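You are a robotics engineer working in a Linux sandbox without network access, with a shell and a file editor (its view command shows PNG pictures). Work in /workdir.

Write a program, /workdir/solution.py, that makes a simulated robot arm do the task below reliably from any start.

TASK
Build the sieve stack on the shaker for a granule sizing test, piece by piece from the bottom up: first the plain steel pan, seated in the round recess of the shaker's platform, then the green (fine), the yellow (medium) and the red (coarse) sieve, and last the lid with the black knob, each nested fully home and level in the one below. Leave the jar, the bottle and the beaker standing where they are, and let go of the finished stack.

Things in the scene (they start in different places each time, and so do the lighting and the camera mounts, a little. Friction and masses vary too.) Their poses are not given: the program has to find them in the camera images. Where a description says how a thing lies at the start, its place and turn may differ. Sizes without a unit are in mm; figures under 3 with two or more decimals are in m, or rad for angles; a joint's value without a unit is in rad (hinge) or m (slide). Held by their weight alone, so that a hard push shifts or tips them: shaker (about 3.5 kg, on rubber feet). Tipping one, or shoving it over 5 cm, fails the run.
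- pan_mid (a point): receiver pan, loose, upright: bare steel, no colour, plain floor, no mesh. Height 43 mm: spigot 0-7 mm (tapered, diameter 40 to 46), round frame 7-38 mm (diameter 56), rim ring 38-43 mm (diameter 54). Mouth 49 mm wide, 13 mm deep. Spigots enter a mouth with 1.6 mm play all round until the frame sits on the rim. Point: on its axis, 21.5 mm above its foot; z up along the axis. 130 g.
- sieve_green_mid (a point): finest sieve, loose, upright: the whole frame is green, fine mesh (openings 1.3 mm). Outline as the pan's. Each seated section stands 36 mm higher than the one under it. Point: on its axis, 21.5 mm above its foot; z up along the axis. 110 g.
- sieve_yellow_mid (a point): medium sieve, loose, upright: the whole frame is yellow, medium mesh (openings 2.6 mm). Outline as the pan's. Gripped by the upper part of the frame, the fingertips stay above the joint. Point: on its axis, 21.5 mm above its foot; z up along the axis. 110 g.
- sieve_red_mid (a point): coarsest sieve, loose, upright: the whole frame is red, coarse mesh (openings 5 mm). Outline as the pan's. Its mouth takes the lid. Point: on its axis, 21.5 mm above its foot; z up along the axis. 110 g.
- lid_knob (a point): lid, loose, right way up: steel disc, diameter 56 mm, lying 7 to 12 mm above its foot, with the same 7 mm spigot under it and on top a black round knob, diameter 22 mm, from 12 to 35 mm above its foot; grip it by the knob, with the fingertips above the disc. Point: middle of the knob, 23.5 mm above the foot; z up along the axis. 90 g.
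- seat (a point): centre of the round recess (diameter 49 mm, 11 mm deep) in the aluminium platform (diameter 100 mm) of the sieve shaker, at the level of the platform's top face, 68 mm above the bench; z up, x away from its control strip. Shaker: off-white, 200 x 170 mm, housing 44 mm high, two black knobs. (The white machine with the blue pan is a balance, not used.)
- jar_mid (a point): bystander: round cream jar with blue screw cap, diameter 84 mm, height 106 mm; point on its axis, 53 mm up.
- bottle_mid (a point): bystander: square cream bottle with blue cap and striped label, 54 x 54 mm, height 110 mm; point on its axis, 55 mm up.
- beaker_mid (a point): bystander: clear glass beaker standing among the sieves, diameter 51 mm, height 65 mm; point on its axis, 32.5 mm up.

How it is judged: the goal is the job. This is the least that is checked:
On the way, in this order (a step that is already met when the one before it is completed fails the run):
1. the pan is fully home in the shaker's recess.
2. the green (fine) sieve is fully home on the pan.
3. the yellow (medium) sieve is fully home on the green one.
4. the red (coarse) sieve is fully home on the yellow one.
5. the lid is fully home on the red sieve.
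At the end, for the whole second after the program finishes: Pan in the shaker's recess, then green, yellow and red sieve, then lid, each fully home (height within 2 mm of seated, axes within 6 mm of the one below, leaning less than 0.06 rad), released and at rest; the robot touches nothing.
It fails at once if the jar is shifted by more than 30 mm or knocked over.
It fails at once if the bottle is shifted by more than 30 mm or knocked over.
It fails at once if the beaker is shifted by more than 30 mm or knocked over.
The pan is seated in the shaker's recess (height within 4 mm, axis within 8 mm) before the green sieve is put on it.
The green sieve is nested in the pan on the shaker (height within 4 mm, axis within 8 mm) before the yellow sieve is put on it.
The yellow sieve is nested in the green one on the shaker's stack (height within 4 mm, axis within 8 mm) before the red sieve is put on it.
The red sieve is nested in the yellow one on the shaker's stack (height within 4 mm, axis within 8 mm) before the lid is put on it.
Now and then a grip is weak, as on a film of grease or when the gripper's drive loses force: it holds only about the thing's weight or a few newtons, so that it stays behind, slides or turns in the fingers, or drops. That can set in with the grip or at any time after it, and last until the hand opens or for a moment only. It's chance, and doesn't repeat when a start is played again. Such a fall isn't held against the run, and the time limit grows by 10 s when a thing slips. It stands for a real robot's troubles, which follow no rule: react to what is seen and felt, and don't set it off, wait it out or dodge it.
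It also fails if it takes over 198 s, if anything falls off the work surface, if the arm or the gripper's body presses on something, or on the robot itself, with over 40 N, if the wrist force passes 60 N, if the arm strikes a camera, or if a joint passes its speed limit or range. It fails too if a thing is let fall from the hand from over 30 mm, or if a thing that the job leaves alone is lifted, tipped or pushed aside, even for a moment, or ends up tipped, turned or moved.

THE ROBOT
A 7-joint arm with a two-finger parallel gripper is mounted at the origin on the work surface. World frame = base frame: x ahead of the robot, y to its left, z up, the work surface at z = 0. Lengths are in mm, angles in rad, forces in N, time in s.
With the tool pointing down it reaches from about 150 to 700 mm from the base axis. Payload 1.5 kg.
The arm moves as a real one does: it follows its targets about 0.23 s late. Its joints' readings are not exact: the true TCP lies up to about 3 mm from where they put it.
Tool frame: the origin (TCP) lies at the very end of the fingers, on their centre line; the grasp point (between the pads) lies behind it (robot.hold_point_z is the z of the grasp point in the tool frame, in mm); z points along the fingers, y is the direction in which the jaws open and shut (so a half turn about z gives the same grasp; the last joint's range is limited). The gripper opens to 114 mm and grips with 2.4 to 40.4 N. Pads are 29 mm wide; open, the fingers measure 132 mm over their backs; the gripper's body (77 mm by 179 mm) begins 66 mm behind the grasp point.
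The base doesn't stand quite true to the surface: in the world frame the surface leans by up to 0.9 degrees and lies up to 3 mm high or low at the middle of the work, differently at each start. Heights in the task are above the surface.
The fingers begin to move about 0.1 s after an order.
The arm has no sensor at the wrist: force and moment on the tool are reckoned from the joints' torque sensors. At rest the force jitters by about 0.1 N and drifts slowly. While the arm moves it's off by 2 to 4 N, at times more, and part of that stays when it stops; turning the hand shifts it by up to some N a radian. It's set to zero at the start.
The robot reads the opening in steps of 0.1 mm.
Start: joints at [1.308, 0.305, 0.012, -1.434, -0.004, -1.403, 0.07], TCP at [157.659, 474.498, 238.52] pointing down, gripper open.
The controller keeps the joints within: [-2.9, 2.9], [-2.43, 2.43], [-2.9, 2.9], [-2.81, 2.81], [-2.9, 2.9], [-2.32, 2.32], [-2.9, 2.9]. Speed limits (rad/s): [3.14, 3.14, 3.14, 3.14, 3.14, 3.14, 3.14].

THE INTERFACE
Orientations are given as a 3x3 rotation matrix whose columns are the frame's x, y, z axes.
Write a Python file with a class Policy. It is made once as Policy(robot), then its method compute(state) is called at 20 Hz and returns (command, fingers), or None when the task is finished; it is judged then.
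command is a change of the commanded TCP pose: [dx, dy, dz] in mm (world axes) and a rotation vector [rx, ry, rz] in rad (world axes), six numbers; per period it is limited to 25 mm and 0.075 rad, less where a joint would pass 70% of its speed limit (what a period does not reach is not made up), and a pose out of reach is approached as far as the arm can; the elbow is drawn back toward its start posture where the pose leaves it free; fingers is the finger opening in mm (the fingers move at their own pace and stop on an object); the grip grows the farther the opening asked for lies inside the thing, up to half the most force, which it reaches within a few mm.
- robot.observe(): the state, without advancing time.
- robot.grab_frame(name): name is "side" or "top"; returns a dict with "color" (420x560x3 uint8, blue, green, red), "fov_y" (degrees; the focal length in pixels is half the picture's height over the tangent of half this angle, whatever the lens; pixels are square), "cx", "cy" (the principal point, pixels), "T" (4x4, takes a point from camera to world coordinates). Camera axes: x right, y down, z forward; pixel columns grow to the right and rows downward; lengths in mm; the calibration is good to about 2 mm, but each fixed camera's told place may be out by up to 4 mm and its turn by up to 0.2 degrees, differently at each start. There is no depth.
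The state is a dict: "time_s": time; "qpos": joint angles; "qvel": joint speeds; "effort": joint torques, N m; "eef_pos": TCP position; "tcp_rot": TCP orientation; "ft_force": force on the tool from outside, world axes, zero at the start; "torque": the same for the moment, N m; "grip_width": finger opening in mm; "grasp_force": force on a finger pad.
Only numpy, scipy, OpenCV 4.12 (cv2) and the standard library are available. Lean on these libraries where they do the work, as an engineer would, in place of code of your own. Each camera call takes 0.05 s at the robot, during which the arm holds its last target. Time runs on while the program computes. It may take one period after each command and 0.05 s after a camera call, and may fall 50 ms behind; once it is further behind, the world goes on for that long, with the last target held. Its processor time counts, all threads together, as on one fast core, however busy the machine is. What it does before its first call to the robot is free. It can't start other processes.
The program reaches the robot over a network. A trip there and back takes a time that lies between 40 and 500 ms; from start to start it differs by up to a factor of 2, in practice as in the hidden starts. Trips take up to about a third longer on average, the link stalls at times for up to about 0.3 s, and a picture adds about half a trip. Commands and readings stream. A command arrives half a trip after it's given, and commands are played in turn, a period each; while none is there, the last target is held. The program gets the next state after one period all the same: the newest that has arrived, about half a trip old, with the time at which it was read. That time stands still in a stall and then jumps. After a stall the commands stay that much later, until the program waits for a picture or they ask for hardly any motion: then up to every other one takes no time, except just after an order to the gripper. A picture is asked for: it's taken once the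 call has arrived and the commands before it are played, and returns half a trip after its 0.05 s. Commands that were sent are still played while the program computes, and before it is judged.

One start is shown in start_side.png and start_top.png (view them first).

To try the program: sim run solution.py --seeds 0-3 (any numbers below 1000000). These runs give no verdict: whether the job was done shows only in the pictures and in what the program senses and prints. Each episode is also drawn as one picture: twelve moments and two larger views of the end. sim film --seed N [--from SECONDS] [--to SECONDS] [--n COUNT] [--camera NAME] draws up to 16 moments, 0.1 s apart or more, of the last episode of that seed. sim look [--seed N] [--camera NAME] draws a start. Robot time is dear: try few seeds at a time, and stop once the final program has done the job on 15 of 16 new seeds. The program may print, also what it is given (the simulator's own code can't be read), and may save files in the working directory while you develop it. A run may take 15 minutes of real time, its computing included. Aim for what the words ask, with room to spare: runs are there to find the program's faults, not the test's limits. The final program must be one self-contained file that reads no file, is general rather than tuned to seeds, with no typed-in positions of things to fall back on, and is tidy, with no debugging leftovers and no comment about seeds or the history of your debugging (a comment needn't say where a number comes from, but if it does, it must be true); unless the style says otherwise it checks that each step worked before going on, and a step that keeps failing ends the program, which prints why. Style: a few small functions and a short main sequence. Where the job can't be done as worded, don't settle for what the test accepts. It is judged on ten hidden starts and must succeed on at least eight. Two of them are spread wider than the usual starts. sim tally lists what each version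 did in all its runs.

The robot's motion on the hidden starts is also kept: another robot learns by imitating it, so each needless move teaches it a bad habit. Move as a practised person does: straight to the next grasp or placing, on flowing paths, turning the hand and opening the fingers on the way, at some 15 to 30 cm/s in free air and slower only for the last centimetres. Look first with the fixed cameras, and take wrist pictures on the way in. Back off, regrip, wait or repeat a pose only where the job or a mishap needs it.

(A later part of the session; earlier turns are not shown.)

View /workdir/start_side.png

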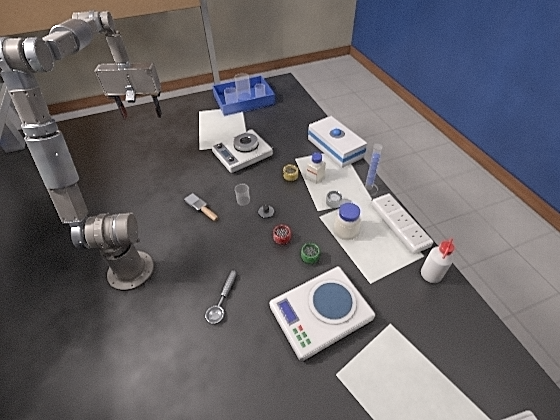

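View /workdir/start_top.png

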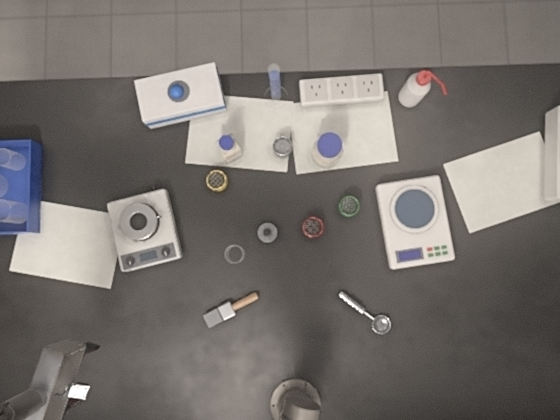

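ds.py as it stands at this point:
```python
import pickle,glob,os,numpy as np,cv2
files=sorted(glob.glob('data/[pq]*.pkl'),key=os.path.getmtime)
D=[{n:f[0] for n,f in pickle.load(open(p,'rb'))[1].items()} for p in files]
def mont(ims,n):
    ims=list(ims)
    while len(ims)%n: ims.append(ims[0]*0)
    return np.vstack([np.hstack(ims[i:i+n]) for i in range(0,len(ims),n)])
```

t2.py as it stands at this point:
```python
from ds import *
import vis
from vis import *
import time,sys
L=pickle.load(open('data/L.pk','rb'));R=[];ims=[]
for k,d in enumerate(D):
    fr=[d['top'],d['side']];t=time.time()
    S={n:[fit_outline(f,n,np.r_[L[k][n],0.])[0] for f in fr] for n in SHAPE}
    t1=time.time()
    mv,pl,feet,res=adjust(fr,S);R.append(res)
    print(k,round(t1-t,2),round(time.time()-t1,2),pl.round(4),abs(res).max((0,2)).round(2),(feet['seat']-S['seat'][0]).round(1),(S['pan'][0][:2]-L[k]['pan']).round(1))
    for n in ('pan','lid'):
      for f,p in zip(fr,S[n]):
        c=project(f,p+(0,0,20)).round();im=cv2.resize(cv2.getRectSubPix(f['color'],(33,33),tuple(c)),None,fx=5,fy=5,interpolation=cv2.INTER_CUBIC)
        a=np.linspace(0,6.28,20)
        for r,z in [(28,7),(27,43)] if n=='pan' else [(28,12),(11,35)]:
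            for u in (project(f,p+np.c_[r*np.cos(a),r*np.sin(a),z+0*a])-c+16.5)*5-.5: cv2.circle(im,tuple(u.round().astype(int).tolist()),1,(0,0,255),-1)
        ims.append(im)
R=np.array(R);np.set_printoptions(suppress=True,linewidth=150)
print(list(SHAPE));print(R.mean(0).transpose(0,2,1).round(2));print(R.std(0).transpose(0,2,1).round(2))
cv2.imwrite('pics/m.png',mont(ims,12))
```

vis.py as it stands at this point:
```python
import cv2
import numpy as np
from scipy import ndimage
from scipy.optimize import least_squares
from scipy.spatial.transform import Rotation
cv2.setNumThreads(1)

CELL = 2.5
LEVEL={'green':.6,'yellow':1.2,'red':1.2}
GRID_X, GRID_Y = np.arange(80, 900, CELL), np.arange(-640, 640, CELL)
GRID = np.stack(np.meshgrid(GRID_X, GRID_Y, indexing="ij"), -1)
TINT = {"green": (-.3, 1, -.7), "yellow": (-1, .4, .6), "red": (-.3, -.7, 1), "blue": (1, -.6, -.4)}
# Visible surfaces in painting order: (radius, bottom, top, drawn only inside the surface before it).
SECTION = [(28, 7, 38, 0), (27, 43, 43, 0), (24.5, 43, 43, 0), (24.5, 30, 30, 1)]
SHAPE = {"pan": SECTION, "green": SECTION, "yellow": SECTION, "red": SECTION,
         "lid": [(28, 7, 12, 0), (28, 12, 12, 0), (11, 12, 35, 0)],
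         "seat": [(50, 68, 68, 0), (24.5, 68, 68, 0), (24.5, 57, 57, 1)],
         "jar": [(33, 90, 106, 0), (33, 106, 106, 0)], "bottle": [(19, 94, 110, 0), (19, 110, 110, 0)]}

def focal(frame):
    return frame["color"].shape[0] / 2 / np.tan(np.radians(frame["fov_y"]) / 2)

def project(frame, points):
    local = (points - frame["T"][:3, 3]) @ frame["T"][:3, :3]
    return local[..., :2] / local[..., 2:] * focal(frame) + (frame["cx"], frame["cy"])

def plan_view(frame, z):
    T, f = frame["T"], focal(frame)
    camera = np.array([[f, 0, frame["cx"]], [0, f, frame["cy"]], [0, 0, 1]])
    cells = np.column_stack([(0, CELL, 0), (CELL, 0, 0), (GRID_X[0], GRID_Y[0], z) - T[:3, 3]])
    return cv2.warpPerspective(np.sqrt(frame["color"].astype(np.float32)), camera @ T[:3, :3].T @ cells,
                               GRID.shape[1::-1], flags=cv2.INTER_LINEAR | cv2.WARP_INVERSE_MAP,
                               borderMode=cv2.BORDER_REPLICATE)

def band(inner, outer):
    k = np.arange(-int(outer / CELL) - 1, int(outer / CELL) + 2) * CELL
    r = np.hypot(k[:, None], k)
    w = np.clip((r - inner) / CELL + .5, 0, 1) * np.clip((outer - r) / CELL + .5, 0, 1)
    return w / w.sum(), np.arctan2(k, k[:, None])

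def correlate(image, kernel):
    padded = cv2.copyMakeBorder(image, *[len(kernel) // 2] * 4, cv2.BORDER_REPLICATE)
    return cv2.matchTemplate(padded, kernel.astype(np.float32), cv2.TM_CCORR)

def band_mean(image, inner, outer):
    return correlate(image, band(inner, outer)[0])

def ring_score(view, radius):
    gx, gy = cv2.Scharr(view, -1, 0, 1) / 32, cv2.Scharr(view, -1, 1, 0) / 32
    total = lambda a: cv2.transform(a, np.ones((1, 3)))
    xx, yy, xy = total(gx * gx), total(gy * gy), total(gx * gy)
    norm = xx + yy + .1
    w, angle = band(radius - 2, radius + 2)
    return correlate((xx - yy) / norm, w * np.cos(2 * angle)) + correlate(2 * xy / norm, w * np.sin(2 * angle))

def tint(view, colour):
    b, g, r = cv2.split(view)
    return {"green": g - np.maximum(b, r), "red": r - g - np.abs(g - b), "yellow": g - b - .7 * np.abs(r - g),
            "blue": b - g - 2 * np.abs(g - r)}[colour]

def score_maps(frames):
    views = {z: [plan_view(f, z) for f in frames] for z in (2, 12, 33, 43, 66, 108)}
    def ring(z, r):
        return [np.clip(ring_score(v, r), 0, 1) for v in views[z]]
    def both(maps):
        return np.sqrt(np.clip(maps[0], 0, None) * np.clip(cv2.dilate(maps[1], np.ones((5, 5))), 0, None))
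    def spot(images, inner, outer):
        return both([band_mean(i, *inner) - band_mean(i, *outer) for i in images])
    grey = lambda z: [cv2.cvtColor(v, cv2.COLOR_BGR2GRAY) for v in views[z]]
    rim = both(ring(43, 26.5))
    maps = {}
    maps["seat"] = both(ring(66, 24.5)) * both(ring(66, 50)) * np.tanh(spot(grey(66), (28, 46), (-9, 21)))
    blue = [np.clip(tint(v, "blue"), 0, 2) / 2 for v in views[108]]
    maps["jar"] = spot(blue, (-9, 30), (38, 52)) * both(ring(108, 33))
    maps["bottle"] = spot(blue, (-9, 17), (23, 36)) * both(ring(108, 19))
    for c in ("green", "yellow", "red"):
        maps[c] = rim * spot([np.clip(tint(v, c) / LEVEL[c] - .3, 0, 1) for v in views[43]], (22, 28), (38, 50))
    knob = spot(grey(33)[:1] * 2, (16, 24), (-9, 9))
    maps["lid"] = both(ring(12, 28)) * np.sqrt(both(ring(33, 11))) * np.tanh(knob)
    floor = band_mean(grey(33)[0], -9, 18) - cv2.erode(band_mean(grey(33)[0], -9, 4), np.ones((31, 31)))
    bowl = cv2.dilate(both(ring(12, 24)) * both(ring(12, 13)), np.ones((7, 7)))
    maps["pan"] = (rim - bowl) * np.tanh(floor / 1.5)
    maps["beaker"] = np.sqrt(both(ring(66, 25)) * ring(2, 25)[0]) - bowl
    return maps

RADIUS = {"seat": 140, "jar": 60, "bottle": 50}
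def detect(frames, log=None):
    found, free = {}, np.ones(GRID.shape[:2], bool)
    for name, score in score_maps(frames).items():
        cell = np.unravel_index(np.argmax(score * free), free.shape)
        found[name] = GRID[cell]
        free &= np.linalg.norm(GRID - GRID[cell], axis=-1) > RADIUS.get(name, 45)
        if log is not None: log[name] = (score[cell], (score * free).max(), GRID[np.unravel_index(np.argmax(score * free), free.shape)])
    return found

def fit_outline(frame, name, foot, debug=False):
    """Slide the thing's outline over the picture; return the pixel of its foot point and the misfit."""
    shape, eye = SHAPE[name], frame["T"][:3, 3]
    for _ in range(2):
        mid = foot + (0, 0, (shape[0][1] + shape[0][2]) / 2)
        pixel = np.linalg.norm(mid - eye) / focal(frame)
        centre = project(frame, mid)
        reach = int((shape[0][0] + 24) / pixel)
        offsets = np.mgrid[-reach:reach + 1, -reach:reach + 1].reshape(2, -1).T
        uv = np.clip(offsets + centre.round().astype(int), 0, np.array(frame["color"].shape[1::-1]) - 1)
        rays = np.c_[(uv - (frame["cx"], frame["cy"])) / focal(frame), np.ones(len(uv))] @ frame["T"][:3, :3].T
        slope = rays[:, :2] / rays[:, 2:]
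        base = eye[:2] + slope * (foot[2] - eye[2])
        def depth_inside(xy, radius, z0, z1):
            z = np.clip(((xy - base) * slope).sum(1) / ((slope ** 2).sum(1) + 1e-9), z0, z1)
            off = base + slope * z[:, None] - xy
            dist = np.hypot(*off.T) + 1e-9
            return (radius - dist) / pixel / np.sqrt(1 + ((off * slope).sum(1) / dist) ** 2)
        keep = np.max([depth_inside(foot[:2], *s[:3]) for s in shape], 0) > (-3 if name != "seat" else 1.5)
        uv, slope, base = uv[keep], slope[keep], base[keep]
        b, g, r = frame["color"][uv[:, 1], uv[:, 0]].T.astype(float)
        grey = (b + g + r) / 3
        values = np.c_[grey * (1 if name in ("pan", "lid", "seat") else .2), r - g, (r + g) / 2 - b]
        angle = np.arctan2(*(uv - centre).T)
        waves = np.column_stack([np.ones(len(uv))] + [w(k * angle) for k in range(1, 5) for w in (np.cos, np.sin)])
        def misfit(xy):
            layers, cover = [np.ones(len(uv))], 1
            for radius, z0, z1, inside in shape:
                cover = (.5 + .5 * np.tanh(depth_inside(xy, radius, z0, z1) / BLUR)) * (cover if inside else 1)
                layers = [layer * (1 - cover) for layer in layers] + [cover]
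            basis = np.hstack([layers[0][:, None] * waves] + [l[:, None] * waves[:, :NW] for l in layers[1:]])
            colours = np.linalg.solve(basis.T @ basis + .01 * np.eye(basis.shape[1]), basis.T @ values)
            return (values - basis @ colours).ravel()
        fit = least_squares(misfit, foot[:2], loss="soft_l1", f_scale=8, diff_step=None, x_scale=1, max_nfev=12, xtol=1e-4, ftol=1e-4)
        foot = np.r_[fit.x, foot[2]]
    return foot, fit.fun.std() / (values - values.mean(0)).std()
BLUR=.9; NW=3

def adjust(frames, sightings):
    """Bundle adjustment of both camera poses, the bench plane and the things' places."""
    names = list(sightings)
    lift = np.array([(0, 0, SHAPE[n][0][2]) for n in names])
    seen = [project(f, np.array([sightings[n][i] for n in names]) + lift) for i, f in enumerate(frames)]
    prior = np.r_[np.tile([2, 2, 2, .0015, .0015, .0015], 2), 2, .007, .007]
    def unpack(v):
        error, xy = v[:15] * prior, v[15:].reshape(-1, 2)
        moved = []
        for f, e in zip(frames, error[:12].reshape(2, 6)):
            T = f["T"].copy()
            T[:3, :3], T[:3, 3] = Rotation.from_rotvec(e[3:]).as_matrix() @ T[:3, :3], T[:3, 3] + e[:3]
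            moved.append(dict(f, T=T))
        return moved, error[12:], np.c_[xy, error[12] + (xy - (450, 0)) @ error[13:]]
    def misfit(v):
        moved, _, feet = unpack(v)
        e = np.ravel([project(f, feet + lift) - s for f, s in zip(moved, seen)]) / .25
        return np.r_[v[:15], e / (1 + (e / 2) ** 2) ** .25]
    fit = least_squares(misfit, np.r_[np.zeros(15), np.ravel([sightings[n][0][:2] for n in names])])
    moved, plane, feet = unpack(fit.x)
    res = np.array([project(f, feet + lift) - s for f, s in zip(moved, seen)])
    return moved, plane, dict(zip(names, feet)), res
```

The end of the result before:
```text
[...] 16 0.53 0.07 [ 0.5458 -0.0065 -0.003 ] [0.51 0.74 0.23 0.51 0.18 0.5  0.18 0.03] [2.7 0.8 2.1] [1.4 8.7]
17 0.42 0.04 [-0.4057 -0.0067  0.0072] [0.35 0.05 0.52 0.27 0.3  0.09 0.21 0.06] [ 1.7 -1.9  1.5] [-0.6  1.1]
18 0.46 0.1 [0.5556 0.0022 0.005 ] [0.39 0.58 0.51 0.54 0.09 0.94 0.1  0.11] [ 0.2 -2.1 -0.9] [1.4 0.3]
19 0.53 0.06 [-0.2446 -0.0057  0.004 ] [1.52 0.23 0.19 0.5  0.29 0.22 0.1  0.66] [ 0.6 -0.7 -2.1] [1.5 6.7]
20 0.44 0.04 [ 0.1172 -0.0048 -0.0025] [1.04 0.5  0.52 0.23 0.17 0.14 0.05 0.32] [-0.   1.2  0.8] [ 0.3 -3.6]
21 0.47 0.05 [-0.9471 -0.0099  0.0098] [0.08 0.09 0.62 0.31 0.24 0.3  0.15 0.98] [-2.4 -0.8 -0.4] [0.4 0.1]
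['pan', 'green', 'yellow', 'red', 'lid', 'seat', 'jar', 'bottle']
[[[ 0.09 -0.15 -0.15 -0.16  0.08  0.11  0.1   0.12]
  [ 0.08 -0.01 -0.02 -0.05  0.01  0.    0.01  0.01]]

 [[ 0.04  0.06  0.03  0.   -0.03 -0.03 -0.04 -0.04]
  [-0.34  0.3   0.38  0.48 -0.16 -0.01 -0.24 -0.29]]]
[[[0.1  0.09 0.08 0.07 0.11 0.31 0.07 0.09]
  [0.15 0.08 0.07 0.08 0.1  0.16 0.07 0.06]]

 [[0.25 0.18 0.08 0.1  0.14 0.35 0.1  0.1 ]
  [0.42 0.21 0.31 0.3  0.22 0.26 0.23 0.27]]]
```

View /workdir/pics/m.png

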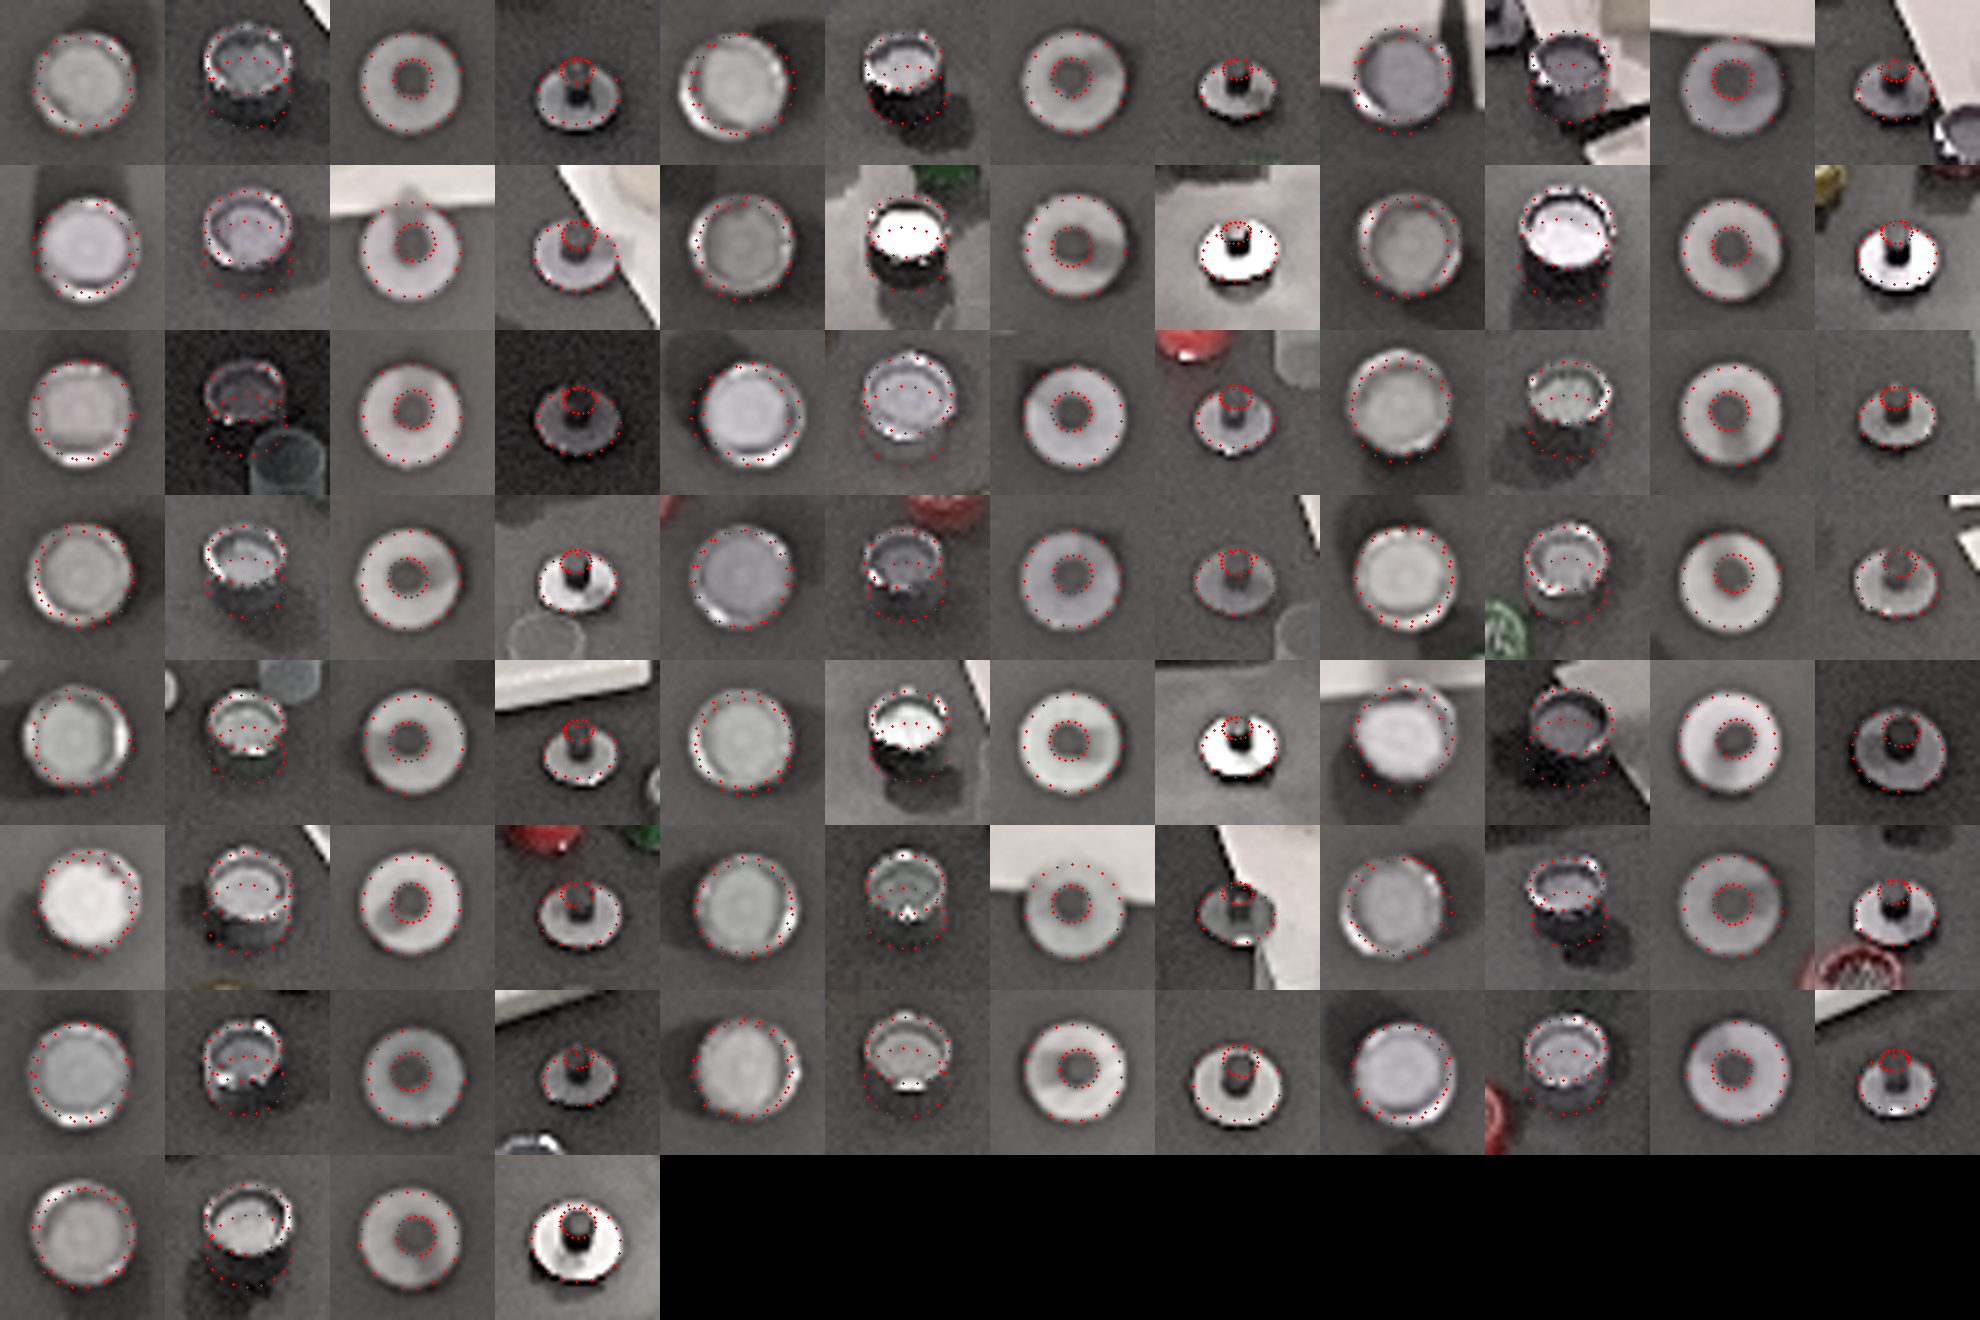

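```bash
cd /workdir; cat > t3.py <<'E'
from ds import *
import vis
from vis import *
from multiprocessing import Pool
L=pickle.load(open('data/L.pk','rb'))
def ev(a):
    n,shape,blur=a
    vis.SHAPE[n]=shape;vis.BLUR=blur
    return np.array([[fit_outline(d[c],n,np.r_[L[k][n],0.])[1] for c in ('top','side')] for k,d in enumerate(D[:12])]).mean(0).round(4)
S=lambda r,z,m=24.5,o=27:[(28,7,38,0),(o,43,43,0),(m,43,43,0),(r,z,z,1)]
J=[]
for n in ('red','pan'):
  J+=[(n,S(r,z),.9) for r in (20,22,24.5) for z in (26,30,34,38)]
  J+=[(n,S(22,30),b) for b in (.5,.7,1.2)]
J+=[('jar',[(r,z,106,0),(r,106,106,0)],.9) for r in (29,31,33,35) for z in (86,90,94)]
J+=[('bottle',[(r,z,110,0),(r,110,110,0)],.9) for r in (17,18,19,20) for z in (90,94,98)]
J+=[('seat',[(50,68,68,0),(r,68,68,0)],b) for r in (24,24.5,25.5) for b in (.5,.9)]+[('seat',SHAPE['seat'],.9)]
for j,r in zip(J,Pool(4).map(ev,J)): print(j[0],j[1][-1],j[1][0],j[2],r)
E
OPENBLAS_NUM_THREADS=1 python3 t3.py
python3 - <<'E'
from ds import *
from vis import *
L=pickle.load(open('data/L.pk','rb'));ims=[]
for k in range(0,12,2):
  for c in ('top','side'):
    for n,z in (('seat',68),('red',25),('jar',90)):
      u=project(D[k][c],np.r_[L[k][n],z]).round()
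      ims.append(cv2.resize(cv2.getRectSubPix(D[k][c]['color'],(41,41),tuple(u)),None,fx=7,fy=7,interpolation=cv2.INTER_NEAREST))
cv2.imwrite('pics/m.png',mont(ims,6))
E
```

View /workdir/pics/m.png

```text
red (20, 26, 26, 1) (28, 7, 38, 0) 0.9 [0.3112 0.2926]
red (20, 30, 30, 1) (28, 7, 38, 0) 0.9 [0.3094 0.3048]
red (20, 34, 34, 1) (28, 7, 38, 0) 0.9 [0.3096 0.3033]
red (20, 38, 38, 1) (28, 7, 38, 0) 0.9 [0.3106 0.3207]
red (22, 26, 26, 1) (28, 7, 38, 0) 0.9 [0.3463 0.3017]
red (22, 30, 30, 1) (28, 7, 38, 0) 0.9 [0.3486 0.3016]
red (22, 34, 34, 1) (28, 7, 38, 0) 0.9 [0.3511 0.3187]
red (22, 38, 38, 1) (28, 7, 38, 0) 0.9 [0.3538 0.3357]
red (24.5, 26, 26, 1) (28, 7, 38, 0) 0.9 [0.3836 0.3071]
red (24.5, 30, 30, 1) (28, 7, 38, 0) 0.9 [0.3887 0.3203]
red (24.5, 34, 34, 1) (28, 7, 38, 0) 0.9 [0.3932 0.338 ]
red (24.5, 38, 38, 1) (28, 7, 38, 0) 0.9 [0.3968 0.3503]
red (22, 30, 30, 1) (28, 7, 38, 0) 0.5 [0.4646 0.3913]
red (22, 30, 30, 1) (28, 7, 38, 0) 0.7 [0.4058 0.3359]
red (22, 30, 30, 1) (28, 7, 38, 0) 1.2 [0.2775 0.2698]
pan (20, 26, 26, 1) (28, 7, 38, 0) 0.9 [0.3065 0.4403]
pan (20, 30, 30, 1) (28, 7, 38, 0) 0.9 [0.3053 0.4231]
pan (20, 34, 34, 1) (28, 7, 38, 0) 0.9 [0.3053 0.4137]
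pan (20, 38, 38, 1) (28, 7, 38, 0) 0.9 [0.3061 0.4137]
pan (22, 26, 26, 1) (28, 7, 38, 0) 0.9 [0.3097 0.4265]
pan (22, 30, 30, 1) (28, 7, 38, 0) 0.9 [0.3105 0.4144]
pan (22, 34, 34, 1) (28, 7, 38, 0) 0.9 [0.3117 0.4118]
pan (22, 38, 38, 1) (28, 7, 38, 0) 0.9 [0.3134 0.4169]
pan (24.5, 26, 26, 1) (28, 7, 38, 0) 0.9 [0.3182 0.4169]
pan (24.5, 30, 30, 1) (28, 7, 38, 0) 0.9 [0.3199 0.415 ]
pan (24.5, 34, 34, 1) (28, 7, 38, 0) 0.9 [0.3217 0.4209]
pan (24.5, 38, 38, 1) (28, 7, 38, 0) 0.9 [0.3234 0.4313]
pan (22, 30, 30, 1) (28, 7, 38, 0) 0.5 [0.3452 0.4123]
pan (22, 30, 30, 1) (28, 7, 38, 0) 0.7 [0.3269 0.4077]
pan (22, 30, 30, 1) (28, 7, 38, 0) 1.2 [0.2965 0.4353]
jar (29, 106, 106, 0) (29, 86, 106, 0) 0.9 [0.1946 0.2196]
jar (29, 106, 106, 0) (29, 90, 106, 0) 0.9 [0.2082 0.2302]
jar (29, 106, 106, 0) (29, 94, 106, 0) 0.9 [0.2211 0.2611]
jar (31, 106, 106, 0) (31, 86, 106, 0) 0.9 [0.1698 0.1994]
jar (31, 106, 106, 0) (31, 90, 106, 0) 0.9 [0.1796 0.1969]
jar (31, 106, 106, 0) (31, 94, 106, 0) 0.9 [0.1902 0.2206]
jar (33, 106, 106, 0) (33, 86, 106, 0) 0.9 [0.1974 0.2212]
jar (33, 106, 106, 0) (33, 90, 106, 0) 0.9 [0.2036 0.2107]
jar (33, 106, 106, 0) (33, 94, 106, 0) 0.9 [0.2098 0.2244]
jar (35, 106, 106, 0) (35, 86, 106, 0) 0.9 [0.2586 0.2584]
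jar (35, 106, 106, 0) (35, 90, 106, 0) 0.9 [0.2632 0.248 ]
jar (35, 106, 106, 0) (35, 94, 106, 0) 0.9 [0.2667 0.2544]
bottle (17, 110, 110, 0) (17, 90, 110, 0) 0.9 [0.1827 0.216 ]
bottle (17, 110, 110, 0) (17, 94, 110, 0) 0.9 [0.1936 0.2103]
bottle (17, 110, 110, 0) (17, 98, 110, 0) 0.9 [0.2063 0.236 ]
bottle (18, 110, 110, 0) (18, 90, 110, 0) 0.9 [0.1843 0.2196]
bottle (18, 110, 110, 0) (18, 94, 110, 0) 0.9 [0.193  0.2057]
bottle (18, 110, 110, 0) (18, 98, 110, 0) 0.9 [0.2026 0.2245]
bottle (19, 110, 110, 0) (19, 90, 110, 0) 0.9 [0.2007 0.2356]
bottle (19, 110, 110, 0) (19, 94, 110, 0) 0.9 [0.2073 0.2185]
bottle (19, 110, 110, 0) (19, 98, 110, 0) 0.9 [0.2155 0.2291]
bottle (20, 110, 110, 0) (20, 90, 110, 0) 0.9 [0.2262 0.2555]
bottle (20, 110, 110, 0) (20, 94, 110, 0) 0.9 [0.232  0.2364]
bottle (20, 110, 110, 0) (20, 98, 110, 0) 0.9 [0.2381 0.2427]
seat (24, 68, 68, 0) (50, 68, 68, 0) 0.5 [0.1676 0.3257]
seat (24, 68, 68, 0) (50, 68, 68, 0) 0.9 [0.1979 0.3815]
seat (24.5, 68, 68, 0) (50, 68, 68, 0) 0.5 [0.1871 0.3438]
seat (24.5, 68, 68, 0) (50, 68, 68, 0) 0.9 [0.2104 0.3905]
seat (25.5, 68, 68, 0) (50, 68, 68, 0) 0.5 [0.281  0.4198]
seat (25.5, 68, 68, 0) (50, 68, 68, 0) 0.9 [0.2788 0.433 ]
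seat (24.5, 57, 57, 1) (50, 68, 68, 0) 0.9 [0.1629 0.3803]
```

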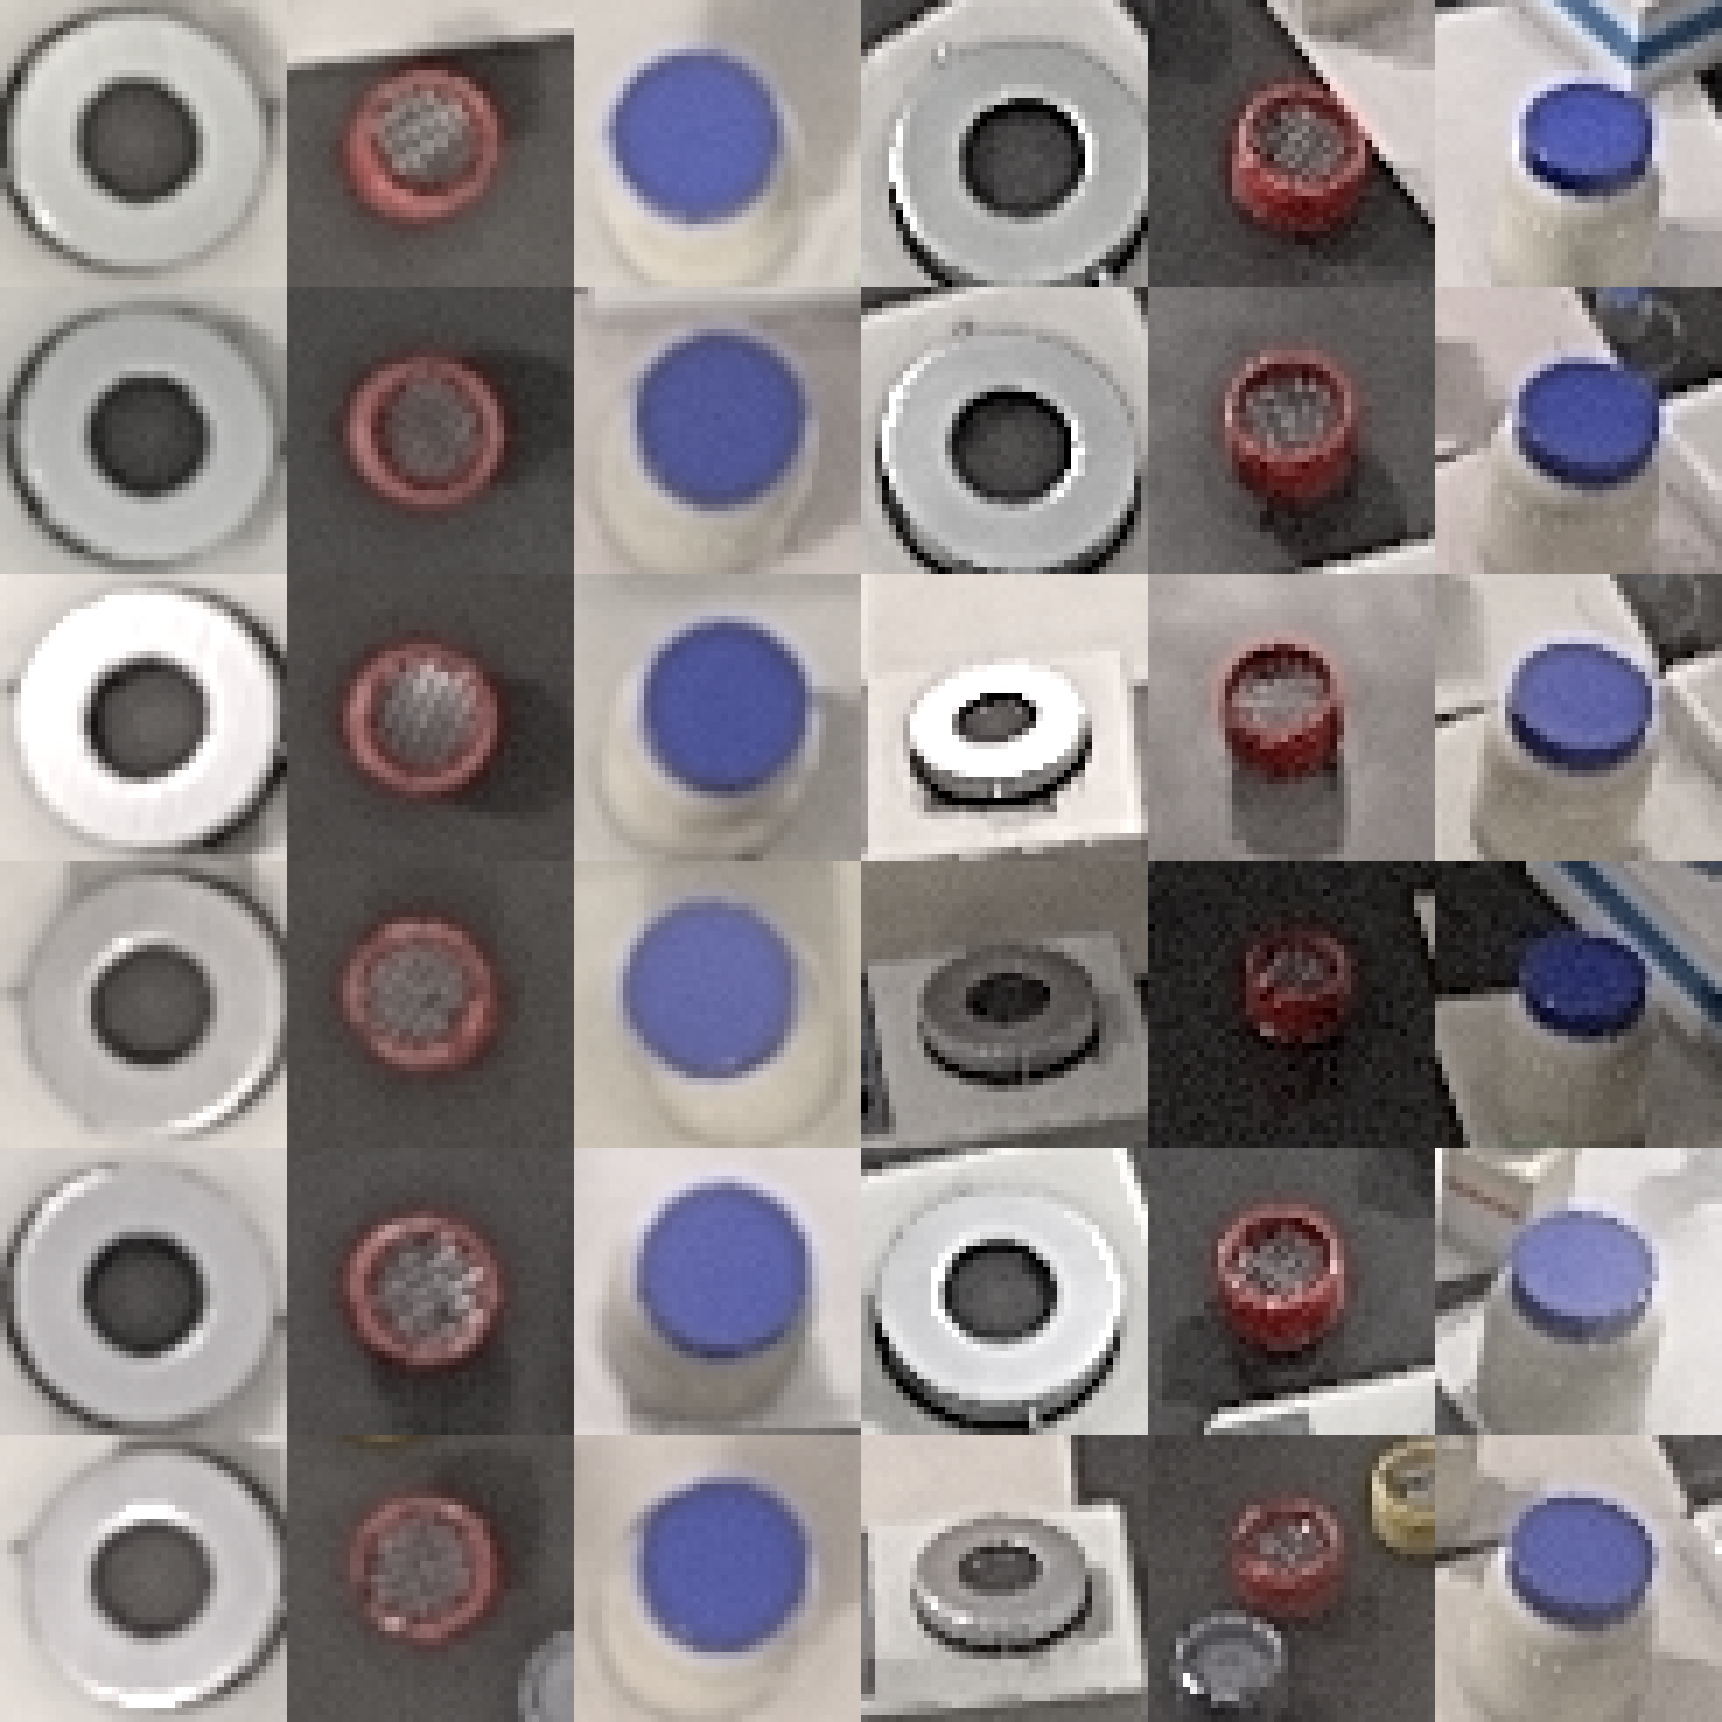

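```bash
cd /workdir; python3 - <<'E'
s=open('vis.py').read()
a=s.index('def fit_outline');b=s.index('def adjust')
s=s[:a]+'''def fit_outline(frame, name, foot, debug=False):
    """Slide the thing's outline over the picture; return the pixel of its foot point and the misfit."""
    shape, eye = SHAPE[name], frame["T"][:3, 3]
    coloured = name not in ("pan", "lid", "seat")
    for _ in range(2):
        mid = foot + (0, 0, (shape[0][1] + shape[0][2]) / 2)
        pixel = np.linalg.norm(mid - eye) / focal(frame)
        centre = project(frame, mid).round()
        reach = int((shape[0][0] + 28) / pixel)
        steps = np.arange(-reach, reach + 1)
        du, dv = np.meshgrid(steps, steps)
        rays = np.dstack([du + centre[0] - frame["cx"], dv + centre[1] - frame["cy"], np.full(du.shape, focal(frame))]) @ frame["T"][:3, :3].T
        slope = (rays[..., 0] + 1j * rays[..., 1]) / rays[..., 2]
        base = complex(*eye[:2]) + slope * (foot[2] - eye[2])
        def depth_inside(xy, radius, z0, z1):
            off = base - complex(*xy)
            off = off + slope * np.clip(-(off / slope).real, z0, z1)
            return (radius - abs(off)) / pixel / np.hypot(1, (slope * off.conj()).real / abs(off))
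        keep = np.max([depth_inside(foot[:2], *s[:3]) for s in shape], 0) > -MARGIN
        patch = cv2.getRectSubPix(frame["color"], du.shape, tuple(centre))
        values = cv2.cvtColor(patch, cv2.COLOR_BGR2YCrCb)[keep].astype(float)
        values = values[:, 1:] - 128 if coloured else values[:, :1]
        angle = np.arctan2(du, dv)[keep]
        waves = np.column_stack([np.ones(len(angle))] + [w(k * angle) for k in range(1, 5) for w in (np.cos, np.sin)])
        def misfit(xy):
            layers, cover = [np.ones(du.shape)], 1
            for radius, z0, z1, inside in shape:
                cover = np.minimum(.5 + .5 * np.tanh(depth_inside(xy, radius, z0, z1) / .4), cover if inside else 1)
                layers = [np.minimum(layer, np.maximum(sum(layers[i:]) - cover, 0)) for i, layer in enumerate(layers)] + [cover]
            layers = cv2.GaussianBlur(np.dstack(layers), (0, 0), BLUR[coloured])[keep].T
            basis = np.hstack([layers[0][:, None] * waves[:, :NB[coloured]]] + [l[:, None] * waves[:, :NW[coloured]] for l in layers[1:]])
            colours = np.linalg.solve(basis.T @ basis + .01 * np.eye(basis.shape[1]), basis.T @ values)
            return (values - basis @ colours).ravel()
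        fit = least_squares(misfit, foot[:2], loss="soft_l1", f_scale=6, max_nfev=12, xtol=1e-4, ftol=1e-4)
        foot = np.r_[fit.x, foot[2]]
    return foot, fit.fun.std() / (values - values.mean(0)).std()
BLUR=[.5,1.2]; NW=[3,3]; NB=[9,3]; MARGIN=3

'''+s[b:]
s=s.replace('"seat": [(50, 68, 68, 0), (24.5, 68, 68, 0), (24.5, 57, 57, 1)]','"seat": [(24.5, 68, 68, 0)]')
s=s.replace('[(33, 90, 106, 0), (33, 106, 106, 0)]','[(31, 88, 106, 0), (31, 106, 106, 0)]').replace('[(19, 94, 110, 0), (19, 110, 110, 0)]','[(18, 92, 110, 0), (18, 110, 110, 0)]')
s=s.replace('ring(108, 33)','ring(108, 31)').replace('ring(108, 19)','ring(108, 18)')
open('vis.py','w').write(s)
E
cat > t3.py <<'E'
from ds import *
import vis
from vis import *
from multiprocessing import Pool
L=pickle.load(open('data/L.pk','rb'))
def ev(a):
    n,shape,blur=a
    vis.SHAPE[n]=shape;vis.BLUR=[blur]*2
    return np.array([[fit_outline(d[c],n,np.r_[L[k][n],0.])[1] for c in ('top','side')] for k,d in enumerate(D[:12])]).mean(0).round(4)
S=lambda r,z,m=24.5,o=27:[(28,7,38,0),(o,43,43,0),(m,43,43,0),(r,z,z,1)]
J=[]
for n,b0 in (('red',1.2),('pan',.6)):
  J+=[(n,S(r,z),b0) for r in (20,22,24.5) for z in (26,30,34)]
  J+=[(n,S(22,30),b) for b in (.3,.5,.9,1.5)]
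J+=[('jar',[(r,z,106,0),(r,106,106,0)],1.2) for r in (30,31,32) for z in (86,90,94)]
J+=[('bottle',[(r,z,110,0),(r,110,110,0)],1.2) for r in (17,18,19) for z in (90,94,98)]
J+=[('seat',[(r,68,68,0)],b) for r in (23.5,24.5) for b in (.3,.5,.9)]
for j,r in zip(J,Pool(4).map(ev,J)): print(j[0],j[1][-1],j[1][0],j[2],r)
E
export OPENBLAS_NUM_THREADS=1; python3 t3.py; python3 t2.py
```

```text
red (20, 26, 26, 1) (28, 7, 38, 0) 1.2 [0.2019 0.1698]
red (20, 30, 30, 1) (28, 7, 38, 0) 1.2 [0.2005 0.1679]
red (20, 34, 34, 1) (28, 7, 38, 0) 1.2 [0.2003 0.1804]
red (22, 26, 26, 1) (28, 7, 38, 0) 1.2 [0.2321 0.1682]
red (22, 30, 30, 1) (28, 7, 38, 0) 1.2 [0.234  0.1793]
red (22, 34, 34, 1) (28, 7, 38, 0) 1.2 [0.2328 0.2035]
red (24.5, 26, 26, 1) (28, 7, 38, 0) 1.2 [0.2749 0.184 ]
red (24.5, 30, 30, 1) (28, 7, 38, 0) 1.2 [0.2798 0.2016]
red (24.5, 34, 34, 1) (28, 7, 38, 0) 1.2 [0.2851 0.2297]
red (22, 30, 30, 1) (28, 7, 38, 0) 0.3 [0.5092 0.3884]
red (22, 30, 30, 1) (28, 7, 38, 0) 0.5 [0.4512 0.3427]
red (22, 30, 30, 1) (28, 7, 38, 0) 0.9 [0.3163 0.2288]
red (22, 30, 30, 1) (28, 7, 38, 0) 1.5 [0.1678 0.1484]
pan (20, 26, 26, 1) (28, 7, 38, 0) 0.6 [0.2997 0.4489]
pan (20, 30, 30, 1) (28, 7, 38, 0) 0.6 [0.2977 0.4373]
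pan (20, 34, 34, 1) (28, 7, 38, 0) 0.6 [0.2972 0.419 ]
pan (22, 26, 26, 1) (28, 7, 38, 0) 0.6 [0.3155 0.4409]
pan (22, 30, 30, 1) (28, 7, 38, 0) 0.6 [0.3141 0.4193]
pan (22, 34, 34, 1) (28, 7, 38, 0) 0.6 [0.3107 0.4138]
pan (24.5, 26, 26, 1) (28, 7, 38, 0) 0.6 [0.3166 0.4211]
pan (24.5, 30, 30, 1) (28, 7, 38, 0) 0.6 [0.3173 0.4141]
pan (24.5, 34, 34, 1) (28, 7, 38, 0) 0.6 [0.3177 0.4217]
pan (22, 30, 30, 1) (28, 7, 38, 0) 0.3 [0.3494 0.4225]
pan (22, 30, 30, 1) (28, 7, 38, 0) 0.5 [0.3252 0.4173]
pan (22, 30, 30, 1) (28, 7, 38, 0) 0.9 [0.3064 0.4506]
pan (22, 30, 30, 1) (28, 7, 38, 0) 1.5 [0.3558 0.5027]
jar (30, 106, 106, 0) (30, 86, 106, 0) 1.2 [0.1281 0.1475]
jar (30, 106, 106, 0) (30, 90, 106, 0) 1.2 [0.1325 0.1473]
jar (30, 106, 106, 0) (30, 94, 106, 0) 1.2 [0.1371 0.1615]
jar (31, 106, 106, 0) (31, 86, 106, 0) 1.2 [0.1047 0.1305]
jar (31, 106, 106, 0) (31, 90, 106, 0) 1.2 [0.1091 0.1282]
jar (31, 106, 106, 0) (31, 94, 106, 0) 1.2 [0.1135 0.1433]
jar (32, 106, 106, 0) (32, 86, 106, 0) 1.2 [0.1019 0.124 ]
jar (32, 106, 106, 0) (32, 90, 106, 0) 1.2 [0.1057 0.1183]
jar (32, 106, 106, 0) (32, 94, 106, 0) 1.2 [0.1094 0.1335]
bottle (17, 110, 110, 0) (17, 90, 110, 0) 1.2 [0.1162 0.1659]
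bottle (17, 110, 110, 0) (17, 94, 110, 0) 1.2 [0.1222 0.1629]
bottle (17, 110, 110, 0) (17, 98, 110, 0) 1.2 [0.1286 0.1819]
bottle (18, 110, 110, 0) (18, 90, 110, 0) 1.2 [0.1047 0.1569]
bottle (18, 110, 110, 0) (18, 94, 110, 0) 1.2 [0.1096 0.1505]
bottle (18, 110, 110, 0) (18, 98, 110, 0) 1.2 [0.1147 0.1626]
bottle (19, 110, 110, 0) (19, 90, 110, 0) 1.2 [0.1174 0.1597]
bottle (19, 110, 110, 0) (19, 94, 110, 0) 1.2 [0.1211 0.1493]
bottle (19, 110, 110, 0) (19, 98, 110, 0) 1.2 [0.1249 0.1591]
seat (23.5, 68, 68, 0) (23.5, 68, 68, 0) 0.3 [0.2055 0.3257]
seat (23.5, 68, 68, 0) (23.5, 68, 68, 0) 0.5 [0.2113 0.3616]
seat (23.5, 68, 68, 0) (23.5, 68, 68, 0) 0.9 [0.2764 0.4464]
seat (24.5, 68, 68, 0) (24.5, 68, 68, 0) 0.3 [0.2128 0.3379]
seat (24.5, 68, 68, 0) (24.5, 68, 68, 0) 0.5 [0.2036 0.3672]
seat (24.5, 68, 68, 0) (24.5, 68, 68, 0) 0.9 [0.2484 0.4402]
0 0.56 0.06 [-1.6682e+00 -1.1200e-02  4.0000e-04] [0.77 2.87 1.04 0.63 0.11 0.09 0.15 0.07] [ 1.7 -4.9 -1.2] [1.7 1.9]
1 0.41 0.06 [-0.0344 -0.0061 -0.0016] [0.63 0.3  0.61 0.23 0.81 0.06 0.26 0.66] [-2.4  1.1 -0.7] [3.4 1.9]
2 0.43 0.07 [ 0.0188 -0.0025  0.0102] [0.24 0.87 0.57 0.08 0.47 0.51 0.07 0.01] [ 1.  -3.7 -3.3] [-0.   1.7]
3 0.47 0.05 [ 0.2688 -0.0089  0.0061] [0.25 0.64 0.23 0.62 0.06 0.35 0.12 0.22] [-0.3  0.4  0.1] [-1.3  2.3]
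4 0.5 0.05 [ 0.3124 -0.0014 -0.0004] [0.16 0.7  0.64 0.1  0.67 0.07 0.22 0.05] [-0.9  1.2  0.2] [-0.9  4.5]
5 0.43 0.04 [-3.534e-01  3.000e-04  4.200e-03] [0.18 0.6  0.09 0.42 0.01 0.11 0.3  0.05] [-0.8 -0.5 -2.3] [-3.6 -3.3]
6 0.42 0.04 [ 0.71   -0.0065  0.0008] [0.17 1.21 0.96 4.58 0.18 0.25 0.3  0.16] [2.1 1.9 1.2] [-2.3 -2.3]
7 0.37 0.1 [-0.6123 -0.0068 -0.0078] [1.82 0.34 0.08 0.45 0.9  0.19 0.58 0.39] [-0.5  0.6 -4. ] [-4.  -0.9]
8 0.47 0.07 [0.5717 0.0014 0.0062] [0.53 0.14 0.79 0.89 0.38 0.3  0.09 0.17] [-0.7 -0.3 -1. ] [2.3 3.3]
9 0.5 0.05 [-0.2662 -0.0081 -0.003 ] [0.19 0.93 0.39 0.35 0.22 0.17 0.22 0.3 ] [-2.9  1.   0.6] [-0.6  3.3]
10 0.49 0.05 [ 0.8709 -0.0075  0.0054] [0.41 0.28 0.48 0.73 0.25 0.07 0.2  0.06] [-1.2  1.9  2.9] [ 0.7 -2.4]
11 0.47 0.05 [ 0.2069 -0.0047 -0.0043] [0.65 0.44 0.23 1.17 0.21 0.26 0.05 0.2 ] [ 2.  -0.  -0.9] [-2.1  0.4]
12 0.46 0.05 [ 0.207   0.0029 -0.0029] [0.45 0.35 0.53 0.09 0.45 0.18 0.06 0.27] [-1.7  0.7  0.9] [-0.4  1.5]
13 0.53 0.04 [-0.0258 -0.0148  0.    ] [0.17 0.7  0.2  0.3  0.57 0.27 0.04 0.08] [-2.7 -0.6 -2.2] [4.6 9. ]
14 0.44 0.04 [-0.5372 -0.0056  0.0009] [0.41 0.44 0.09 0.46 0.18 0.07 0.18 0.04] [ 0.2 -1.3 -0.7] [-2.   2.6]
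15 0.44 0.05 [-0.8154 -0.0074  0.0054] [0.68 0.72 0.24 0.52 0.36 0.05 0.21 0.05] [-0.7 -1.6  0.2] [-3.3  1. ]
16 0.51 0.06 [ 0.6567 -0.0035 -0.0063] [0.36 0.68 0.06 0.21 0.16 0.2  0.04 0.1 ] [3.  2.2 3.6] [1.2 7.4]
17 0.4 0.04 [-0.3297 -0.0055  0.0029] [0.61 0.08 0.92 0.07 0.11 0.16 0.29 0.08] [ 1.9 -1.4  0.2] [-0.4 -0.2]
18 0.43 0.07 [0.7    0.0053 0.0028] [0.23 0.58 0.63 0.46 0.28 0.42 0.02 0.2 ] [-0.4 -0.2  0. ] [-0.2  0. ]
19 0.47 0.04 [-0.3875  0.001   0.0129] [0.29 0.56 0.16 0.43 0.33 0.02 0.18 0.12] [-0.3 -4.8 -5.5] [1.7 3.2]
20 0.47 0.03 [ 0.2019 -0.002  -0.0094] [0.91 0.64 0.31 0.14 0.75 0.09 0.01 0.12] [1.1 2.2 3.4] [-1.3 -3.9]
21 0.5 0.08 [-0.9981 -0.0102  0.0016] [0.33 0.54 0.79 0.31 0.16 0.81 0.06 0.46] [-2.3 -1.  -2.4] [2.  1.8]
['pan', 'green', 'yellow', 'red', 'lid', 'seat', 'jar', 'bottle']
[[[ 0.08 -0.17 -0.14 -0.13  0.1   0.1   0.07  0.08]
  [-0.   -0.02 -0.01 -0.03  0.09 -0.   -0.01 -0.04]]

 [[ 0.09 -0.07  0.05  0.02  0.06 -0.03 -0.05 -0.09]
  [-0.21  0.46  0.44  0.18 -0.34 -0.16 -0.12 -0.12]]]
[[[0.13 0.13 0.09 0.08 0.05 0.13 0.07 0.06]
  [0.42 0.08 0.06 0.07 0.08 0.09 0.07 0.06]]

 [[0.31 0.62 0.1  0.08 0.11 0.1  0.1  0.09]
  [0.3  0.5  0.33 1.07 0.25 0.2  0.15 0.17]]]
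```

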